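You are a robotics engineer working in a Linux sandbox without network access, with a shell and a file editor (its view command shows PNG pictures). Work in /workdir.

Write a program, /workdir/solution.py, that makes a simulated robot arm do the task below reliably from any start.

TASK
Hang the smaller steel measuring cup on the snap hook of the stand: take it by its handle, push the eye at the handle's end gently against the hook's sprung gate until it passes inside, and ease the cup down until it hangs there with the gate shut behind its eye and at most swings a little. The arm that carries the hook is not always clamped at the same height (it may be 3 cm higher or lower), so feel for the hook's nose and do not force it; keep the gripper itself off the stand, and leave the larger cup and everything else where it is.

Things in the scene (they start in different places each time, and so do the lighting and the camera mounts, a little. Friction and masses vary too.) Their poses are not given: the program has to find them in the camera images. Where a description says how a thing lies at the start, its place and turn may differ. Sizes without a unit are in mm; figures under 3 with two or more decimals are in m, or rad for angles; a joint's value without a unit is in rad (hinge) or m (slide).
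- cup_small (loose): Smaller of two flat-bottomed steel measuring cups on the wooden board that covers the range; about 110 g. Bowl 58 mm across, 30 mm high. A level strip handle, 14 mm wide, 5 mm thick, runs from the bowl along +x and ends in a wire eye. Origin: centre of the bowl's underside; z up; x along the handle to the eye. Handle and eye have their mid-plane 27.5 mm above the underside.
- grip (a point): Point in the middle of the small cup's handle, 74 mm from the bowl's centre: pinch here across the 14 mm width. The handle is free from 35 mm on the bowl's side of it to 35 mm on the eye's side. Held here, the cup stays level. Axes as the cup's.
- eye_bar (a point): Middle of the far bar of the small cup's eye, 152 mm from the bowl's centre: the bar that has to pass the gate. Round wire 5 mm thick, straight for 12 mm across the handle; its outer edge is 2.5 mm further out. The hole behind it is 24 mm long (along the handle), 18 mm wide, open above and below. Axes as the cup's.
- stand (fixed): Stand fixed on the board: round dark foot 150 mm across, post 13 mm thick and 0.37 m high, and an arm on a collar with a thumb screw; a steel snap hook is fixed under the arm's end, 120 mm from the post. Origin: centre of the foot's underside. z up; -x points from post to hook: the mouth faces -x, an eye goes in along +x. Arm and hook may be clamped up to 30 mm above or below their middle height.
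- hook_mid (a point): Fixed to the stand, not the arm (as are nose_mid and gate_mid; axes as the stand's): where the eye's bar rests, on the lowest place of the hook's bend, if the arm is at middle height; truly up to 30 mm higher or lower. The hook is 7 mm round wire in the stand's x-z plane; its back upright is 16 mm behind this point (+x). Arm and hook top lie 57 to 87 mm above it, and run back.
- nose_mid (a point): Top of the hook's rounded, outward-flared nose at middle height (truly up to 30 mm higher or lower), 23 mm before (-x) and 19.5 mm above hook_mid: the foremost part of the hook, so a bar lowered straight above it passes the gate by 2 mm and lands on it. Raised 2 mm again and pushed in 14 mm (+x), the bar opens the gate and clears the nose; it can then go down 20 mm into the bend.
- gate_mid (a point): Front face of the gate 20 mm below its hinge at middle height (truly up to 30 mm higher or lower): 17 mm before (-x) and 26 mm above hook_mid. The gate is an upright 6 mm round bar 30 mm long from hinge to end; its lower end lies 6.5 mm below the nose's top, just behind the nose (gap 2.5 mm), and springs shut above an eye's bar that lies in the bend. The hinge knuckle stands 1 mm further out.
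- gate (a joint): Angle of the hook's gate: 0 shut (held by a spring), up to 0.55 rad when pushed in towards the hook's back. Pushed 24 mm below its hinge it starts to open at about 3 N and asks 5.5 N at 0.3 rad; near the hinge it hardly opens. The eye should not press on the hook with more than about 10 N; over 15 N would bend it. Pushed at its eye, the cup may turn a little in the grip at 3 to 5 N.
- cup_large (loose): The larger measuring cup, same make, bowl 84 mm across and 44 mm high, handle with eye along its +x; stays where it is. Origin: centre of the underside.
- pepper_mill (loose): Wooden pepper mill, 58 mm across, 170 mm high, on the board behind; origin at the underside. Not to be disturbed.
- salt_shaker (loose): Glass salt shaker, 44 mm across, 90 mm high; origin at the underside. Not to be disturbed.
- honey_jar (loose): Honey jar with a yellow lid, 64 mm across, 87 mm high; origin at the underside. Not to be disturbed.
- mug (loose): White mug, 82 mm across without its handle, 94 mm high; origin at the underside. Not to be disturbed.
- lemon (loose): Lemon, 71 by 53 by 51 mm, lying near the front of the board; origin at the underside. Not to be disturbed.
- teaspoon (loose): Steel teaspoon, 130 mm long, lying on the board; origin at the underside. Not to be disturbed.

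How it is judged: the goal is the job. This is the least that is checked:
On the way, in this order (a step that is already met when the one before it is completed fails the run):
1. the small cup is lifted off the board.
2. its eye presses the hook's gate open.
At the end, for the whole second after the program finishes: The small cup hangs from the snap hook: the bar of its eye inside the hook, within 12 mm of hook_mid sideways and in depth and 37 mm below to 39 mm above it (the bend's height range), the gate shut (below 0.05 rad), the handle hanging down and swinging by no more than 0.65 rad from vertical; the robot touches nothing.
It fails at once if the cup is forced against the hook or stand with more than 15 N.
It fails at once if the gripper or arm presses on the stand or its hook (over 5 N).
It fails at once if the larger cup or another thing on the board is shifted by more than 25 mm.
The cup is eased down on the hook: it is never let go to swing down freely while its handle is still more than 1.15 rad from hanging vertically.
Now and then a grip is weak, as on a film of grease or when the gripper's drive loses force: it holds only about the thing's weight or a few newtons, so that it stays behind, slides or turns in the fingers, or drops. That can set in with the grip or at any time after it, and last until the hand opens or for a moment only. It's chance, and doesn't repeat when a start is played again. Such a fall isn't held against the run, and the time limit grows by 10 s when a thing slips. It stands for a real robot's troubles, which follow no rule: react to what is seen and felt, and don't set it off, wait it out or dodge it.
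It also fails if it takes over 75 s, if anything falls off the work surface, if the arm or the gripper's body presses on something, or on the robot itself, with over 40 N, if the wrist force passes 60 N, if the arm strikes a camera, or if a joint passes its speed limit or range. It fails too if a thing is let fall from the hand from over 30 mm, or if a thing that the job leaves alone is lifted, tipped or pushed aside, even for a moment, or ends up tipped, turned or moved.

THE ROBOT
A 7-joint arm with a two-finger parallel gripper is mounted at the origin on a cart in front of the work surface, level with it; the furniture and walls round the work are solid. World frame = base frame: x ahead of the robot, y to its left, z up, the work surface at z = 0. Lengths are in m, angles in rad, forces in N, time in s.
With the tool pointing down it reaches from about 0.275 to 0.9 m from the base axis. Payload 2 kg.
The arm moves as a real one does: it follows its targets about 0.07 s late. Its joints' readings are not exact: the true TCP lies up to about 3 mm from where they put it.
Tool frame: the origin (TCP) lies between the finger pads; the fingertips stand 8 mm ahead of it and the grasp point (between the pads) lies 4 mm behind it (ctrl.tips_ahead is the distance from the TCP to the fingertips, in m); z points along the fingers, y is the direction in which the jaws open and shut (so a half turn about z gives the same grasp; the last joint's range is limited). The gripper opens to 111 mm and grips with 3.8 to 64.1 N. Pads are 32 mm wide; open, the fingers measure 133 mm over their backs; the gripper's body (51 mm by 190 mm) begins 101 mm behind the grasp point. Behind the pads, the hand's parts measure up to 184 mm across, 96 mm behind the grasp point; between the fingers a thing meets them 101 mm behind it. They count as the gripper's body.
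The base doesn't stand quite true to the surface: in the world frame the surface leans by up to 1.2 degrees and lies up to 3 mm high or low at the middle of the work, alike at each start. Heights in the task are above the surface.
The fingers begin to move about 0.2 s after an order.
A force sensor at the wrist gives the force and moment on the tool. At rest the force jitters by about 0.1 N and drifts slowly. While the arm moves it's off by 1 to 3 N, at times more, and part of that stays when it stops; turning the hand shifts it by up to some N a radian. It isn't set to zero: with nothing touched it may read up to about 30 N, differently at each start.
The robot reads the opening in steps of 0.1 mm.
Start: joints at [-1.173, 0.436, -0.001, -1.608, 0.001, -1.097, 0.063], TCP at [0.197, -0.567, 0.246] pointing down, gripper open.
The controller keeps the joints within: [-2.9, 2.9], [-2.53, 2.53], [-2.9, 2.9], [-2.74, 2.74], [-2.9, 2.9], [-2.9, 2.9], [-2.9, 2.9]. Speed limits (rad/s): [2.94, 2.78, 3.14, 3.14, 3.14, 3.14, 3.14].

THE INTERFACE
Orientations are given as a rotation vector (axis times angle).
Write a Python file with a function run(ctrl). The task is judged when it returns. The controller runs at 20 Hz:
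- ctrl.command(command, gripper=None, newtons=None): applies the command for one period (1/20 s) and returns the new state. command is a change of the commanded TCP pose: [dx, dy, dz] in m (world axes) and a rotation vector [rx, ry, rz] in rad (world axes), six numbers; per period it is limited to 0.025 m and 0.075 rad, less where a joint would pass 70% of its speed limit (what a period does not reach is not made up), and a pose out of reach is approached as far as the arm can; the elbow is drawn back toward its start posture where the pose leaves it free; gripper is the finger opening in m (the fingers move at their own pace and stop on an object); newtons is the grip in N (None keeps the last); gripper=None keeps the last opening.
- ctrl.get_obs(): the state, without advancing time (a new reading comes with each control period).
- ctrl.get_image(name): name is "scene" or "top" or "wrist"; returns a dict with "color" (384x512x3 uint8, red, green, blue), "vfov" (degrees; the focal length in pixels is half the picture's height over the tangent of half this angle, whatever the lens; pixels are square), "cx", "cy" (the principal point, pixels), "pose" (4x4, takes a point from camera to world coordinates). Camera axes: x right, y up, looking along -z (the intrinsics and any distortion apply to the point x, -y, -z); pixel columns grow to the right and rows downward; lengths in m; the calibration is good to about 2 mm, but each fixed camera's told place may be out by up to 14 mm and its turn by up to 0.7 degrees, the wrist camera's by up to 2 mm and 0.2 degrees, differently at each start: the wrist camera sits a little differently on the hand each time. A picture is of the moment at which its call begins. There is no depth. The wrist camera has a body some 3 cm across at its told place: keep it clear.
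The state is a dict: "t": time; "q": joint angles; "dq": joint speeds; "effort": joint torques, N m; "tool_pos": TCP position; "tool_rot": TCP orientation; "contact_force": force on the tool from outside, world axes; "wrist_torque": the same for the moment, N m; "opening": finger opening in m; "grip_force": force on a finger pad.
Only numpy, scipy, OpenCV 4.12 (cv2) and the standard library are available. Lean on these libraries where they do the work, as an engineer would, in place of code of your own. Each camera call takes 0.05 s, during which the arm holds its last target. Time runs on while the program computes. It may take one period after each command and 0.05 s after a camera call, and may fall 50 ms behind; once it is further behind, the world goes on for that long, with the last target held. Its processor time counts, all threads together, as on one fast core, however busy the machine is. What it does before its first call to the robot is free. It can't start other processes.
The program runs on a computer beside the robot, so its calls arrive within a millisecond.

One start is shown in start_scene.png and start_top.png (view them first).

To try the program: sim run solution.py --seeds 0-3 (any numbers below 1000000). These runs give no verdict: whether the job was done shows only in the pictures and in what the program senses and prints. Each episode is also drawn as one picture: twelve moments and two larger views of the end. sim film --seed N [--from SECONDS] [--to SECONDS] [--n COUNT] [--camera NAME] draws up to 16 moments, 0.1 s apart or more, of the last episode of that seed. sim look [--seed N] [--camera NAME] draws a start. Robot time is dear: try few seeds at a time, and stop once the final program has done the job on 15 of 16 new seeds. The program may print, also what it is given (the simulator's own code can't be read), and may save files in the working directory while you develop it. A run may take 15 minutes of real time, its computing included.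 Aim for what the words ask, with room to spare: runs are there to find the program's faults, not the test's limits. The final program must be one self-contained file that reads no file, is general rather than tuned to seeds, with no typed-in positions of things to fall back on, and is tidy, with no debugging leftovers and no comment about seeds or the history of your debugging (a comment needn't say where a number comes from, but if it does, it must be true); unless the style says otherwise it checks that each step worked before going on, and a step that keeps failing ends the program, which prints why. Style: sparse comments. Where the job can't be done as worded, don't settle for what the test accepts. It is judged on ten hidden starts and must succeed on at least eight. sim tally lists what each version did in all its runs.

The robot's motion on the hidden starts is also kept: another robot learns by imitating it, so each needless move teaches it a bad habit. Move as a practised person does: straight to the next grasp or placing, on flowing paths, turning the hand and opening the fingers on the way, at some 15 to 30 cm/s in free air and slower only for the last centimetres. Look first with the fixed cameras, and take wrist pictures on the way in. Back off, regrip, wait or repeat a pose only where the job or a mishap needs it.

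View /workdir/start_scene.png

View /workdir/start_top.png

```bash
cd /workdir; ls -la; sim --help; sim run --help; sim look --help; sim film --help; nproc; python3 -c "import matplotlib; print(1)"
```

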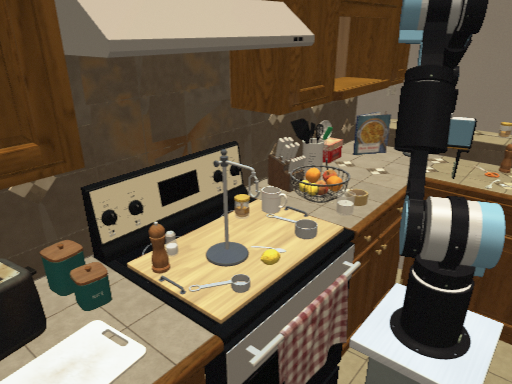

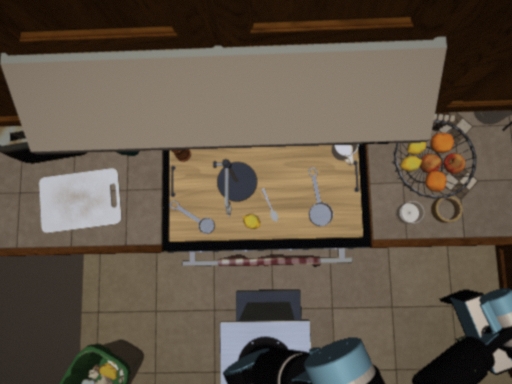

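```text
total 548
drwxr-xr-x  3 agent agent   4096 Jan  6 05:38 .
drwxr-xr-x 23 root  root    4096 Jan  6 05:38 ..
drwxr-xr-x  2 agent agent   4096 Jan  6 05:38 pics
-rw-r--r--  1 agent agent 301644 Jan  1  1970 start_scene.png
-rw-r--r--  1 agent agent 245300 Jan  1  1970 start_top.png
usage: sim [-h] {run,look,film,tally} ...

positional arguments:
  {run,look,film,tally}

options:
  -h, --help            show this help message and exit
usage: sim run [-h] [--seeds SEEDS] [--film] program

positional arguments:
  program

options:
  -h, --help     show this help message and exit
  --seeds SEEDS
  --film
usage: sim look [-h] [--seed SEED] [--camera CAMERA]

options:
  -h, --help       show this help message and exit
  --seed SEED
  --camera CAMERA
usage: sim film [-h] [--seed SEED] [--from START] [--to STOP] [--n N]
                [--camera CAMERA]

options:
  -h, --help       show this help message and exit
  --seed SEED
  --from START
  --to STOP
  --n N
  --camera CAMERA
4
Traceback (most recent call last):
  File "<string>", line 1, in <module>
    import matplotlib; print(1)
    ^^^^^^^^^^^^^^^^^
ModuleNotFoundError: No module named 'matplotlib'
```

```bash
cd /workdir; mkdir -p d; cat > probe.py <<'E'
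import numpy as np, pickle, glob
def run(ctrl):
    o=ctrl.get_obs()
    im={n:ctrl.get_image(n) for n in ("scene","top","wrist")}
    k=int(abs(im['top']['pose'][0,3])*1e7)%100000
    pickle.dump((o,im),open(f"/workdir/d/s_{k}.pkl","wb"))
    np.set_printoptions(precision=4,suppress=True)
    print("KEY",k)
    print(o, [a for a in dir(ctrl) if a[0]!='_'],ctrl.tips_ahead)
    for n in im: print(n,{a:b for a,b in im[n].items() if a!='color'})
E
time sim run probe.py --seeds 0-1; ls pics d
```

```text
seed 0: ran (1.45 s)
  peaks (forces smoothed over 0.04 s; joint_speed as a share of its limit): {'wrist_N': 0.03, 'joint_speed': 0.0}
  printed:
    KEY 50026
    {'t': 0.0, 'q': array([-1.1726,  0.437 , -0.0011, -1.609 ,  0.0007, -1.0971,  0.063 ]), 'dq': array([-0.001 , -0.0005, -0.0008, -0.    ,  0.0006,  0.0011,  0.0004]), 'effort': array([  0.5671, -39.7346,  -1.9411,  13.7373,  -0.6789,  -0.0432,
             0.0037]), 'tool_pos': array([ 0.1965, -0.5664,  0.2458]), 'tool_rot': array([-2.5589,  1.821 ,  0.0019]), 'contact_force': array([  7.0222,  13.762 , -23.0684]), 'wrist_torque': array([ 0.4595, -0.0222,  0.1249]), 'grip_force': 0.0, 'opening': 0.11114199999999999} ['MotionError', 'command', 'get_image', 'get_obs', 'tips_ahead'] 0.008
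    scene {'vfov': 52.32756851831623, 'cx': 253.03857176115395, 'cy': 197.5768308341319, 'pose': array([[-0.7845,  0.2371, -0.573 , -0.1639],
           [-0.62  , -0.315 ,  0.7186,  0.9219],
           [-0.0101,  0.919 ,  0.3941,  0.7198],
           [ 0.    ,  0.    ,  0.    ,  1.    ]])}
    top {'vfov': 49.293789355181765, 'cx': 259.2682500623363, 'cy': 183.79975936413257, 'pose': array([[-0.0032,  0.9921, -0.1254,  0.465 ],
           [-1.    , -0.0035, -0.0027,  0.0132],
           [-0.0032,  0.1254,  0.9921,  1.5186],
           [ 0.    ,  0.    ,  0.    ,  1.    ]])}
    wrist {'vfov': 63.33310362780949, 'cx': 259.80435191858066, 'cy': 190.8545883480458, 'pose': array([[-0.9448,  0.3158,  0.0872,  0.2042],
           [-0.3276, -0.9108, -0.2514, -0.6531],
           [ 0.0001, -0.2661,  0.964 ,  0.4343],
           [ 0.    ,  0.    ,  0.    ,  1.    ]])}
seed 1: ran (1.45 s)
  peaks (forces smoothed over 0.04 s; joint_speed as a share of its limit): {'wrist_N': 0.03, 'joint_speed': 0.0}
  printed:
    KEY 48337
    {'t': 0.0, 'q': array([-1.1726,  0.437 , -0.0011, -1.609 ,  0.0007, -1.0971,  0.063 ]), 'dq': array([-0.0008, -0.0001,  0.001 ,  0.0008,  0.0007,  0.0004,  0.0007]), 'effort': array([  0.5677, -39.7306,  -1.9391,  13.7421,  -0.6753,  -0.0417,
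             0.0036]), 'tool_pos': array([ 0.1965, -0.5664,  0.2458]), 'tool_rot': array([-2.5589,  1.821 ,  0.0019]), 'contact_force': array([  2.1227, -12.9305,  -5.9434]), 'wrist_torque': array([ 0.0361, -0.0152,  0.0315]), 'grip_force': 0.0, 'opening': 0.11114199999999999} ['MotionError', 'command', 'get_image', 'get_obs', 'tips_ahead'] 0.008
    scene {'vfov': 52.32756851831623, 'cx': 253.03857176115395, 'cy': 197.5768308341319, 'pose': array([[-0.7601,  0.2604, -0.5953, -0.1443],
           [-0.6498, -0.2944,  0.7008,  0.9426],
           [ 0.0072,  0.9195,  0.393 ,  0.7144],
           [ 0.    ,  0.    ,  0.    ,  1.    ]])}
    top {'vfov': 49.293789355181765, 'cx': 259.2682500623363, 'cy': 183.79975936413257, 'pose': array([[-0.0191,  0.9947, -0.1015,  0.4548],
           [-0.9998, -0.0195, -0.0031,  0.0053],
           [-0.0051,  0.1014,  0.9948,  1.508 ],
           [ 0.    ,  0.    ,  0.    ,  1.    ]])}
    wrist {'vfov': 63.33310362780949, 'cx': 259.80435191858066, 'cy': 190.8545883480458, 'pose': array([[-0.9448,  0.3158,  0.0872,  0.2042],
           [-0.3276, -0.9108, -0.2514, -0.6531],
           [ 0.0001, -0.2661,  0.964 ,  0.4343],
           [ 0.    ,  0.    ,  0.    ,  1.    ]])}
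2 run
d:
s_48337.pkl
s_50026.pkl

pics:

real	0m7.151s
user	0m0.037s
sys	0m0.018s
```

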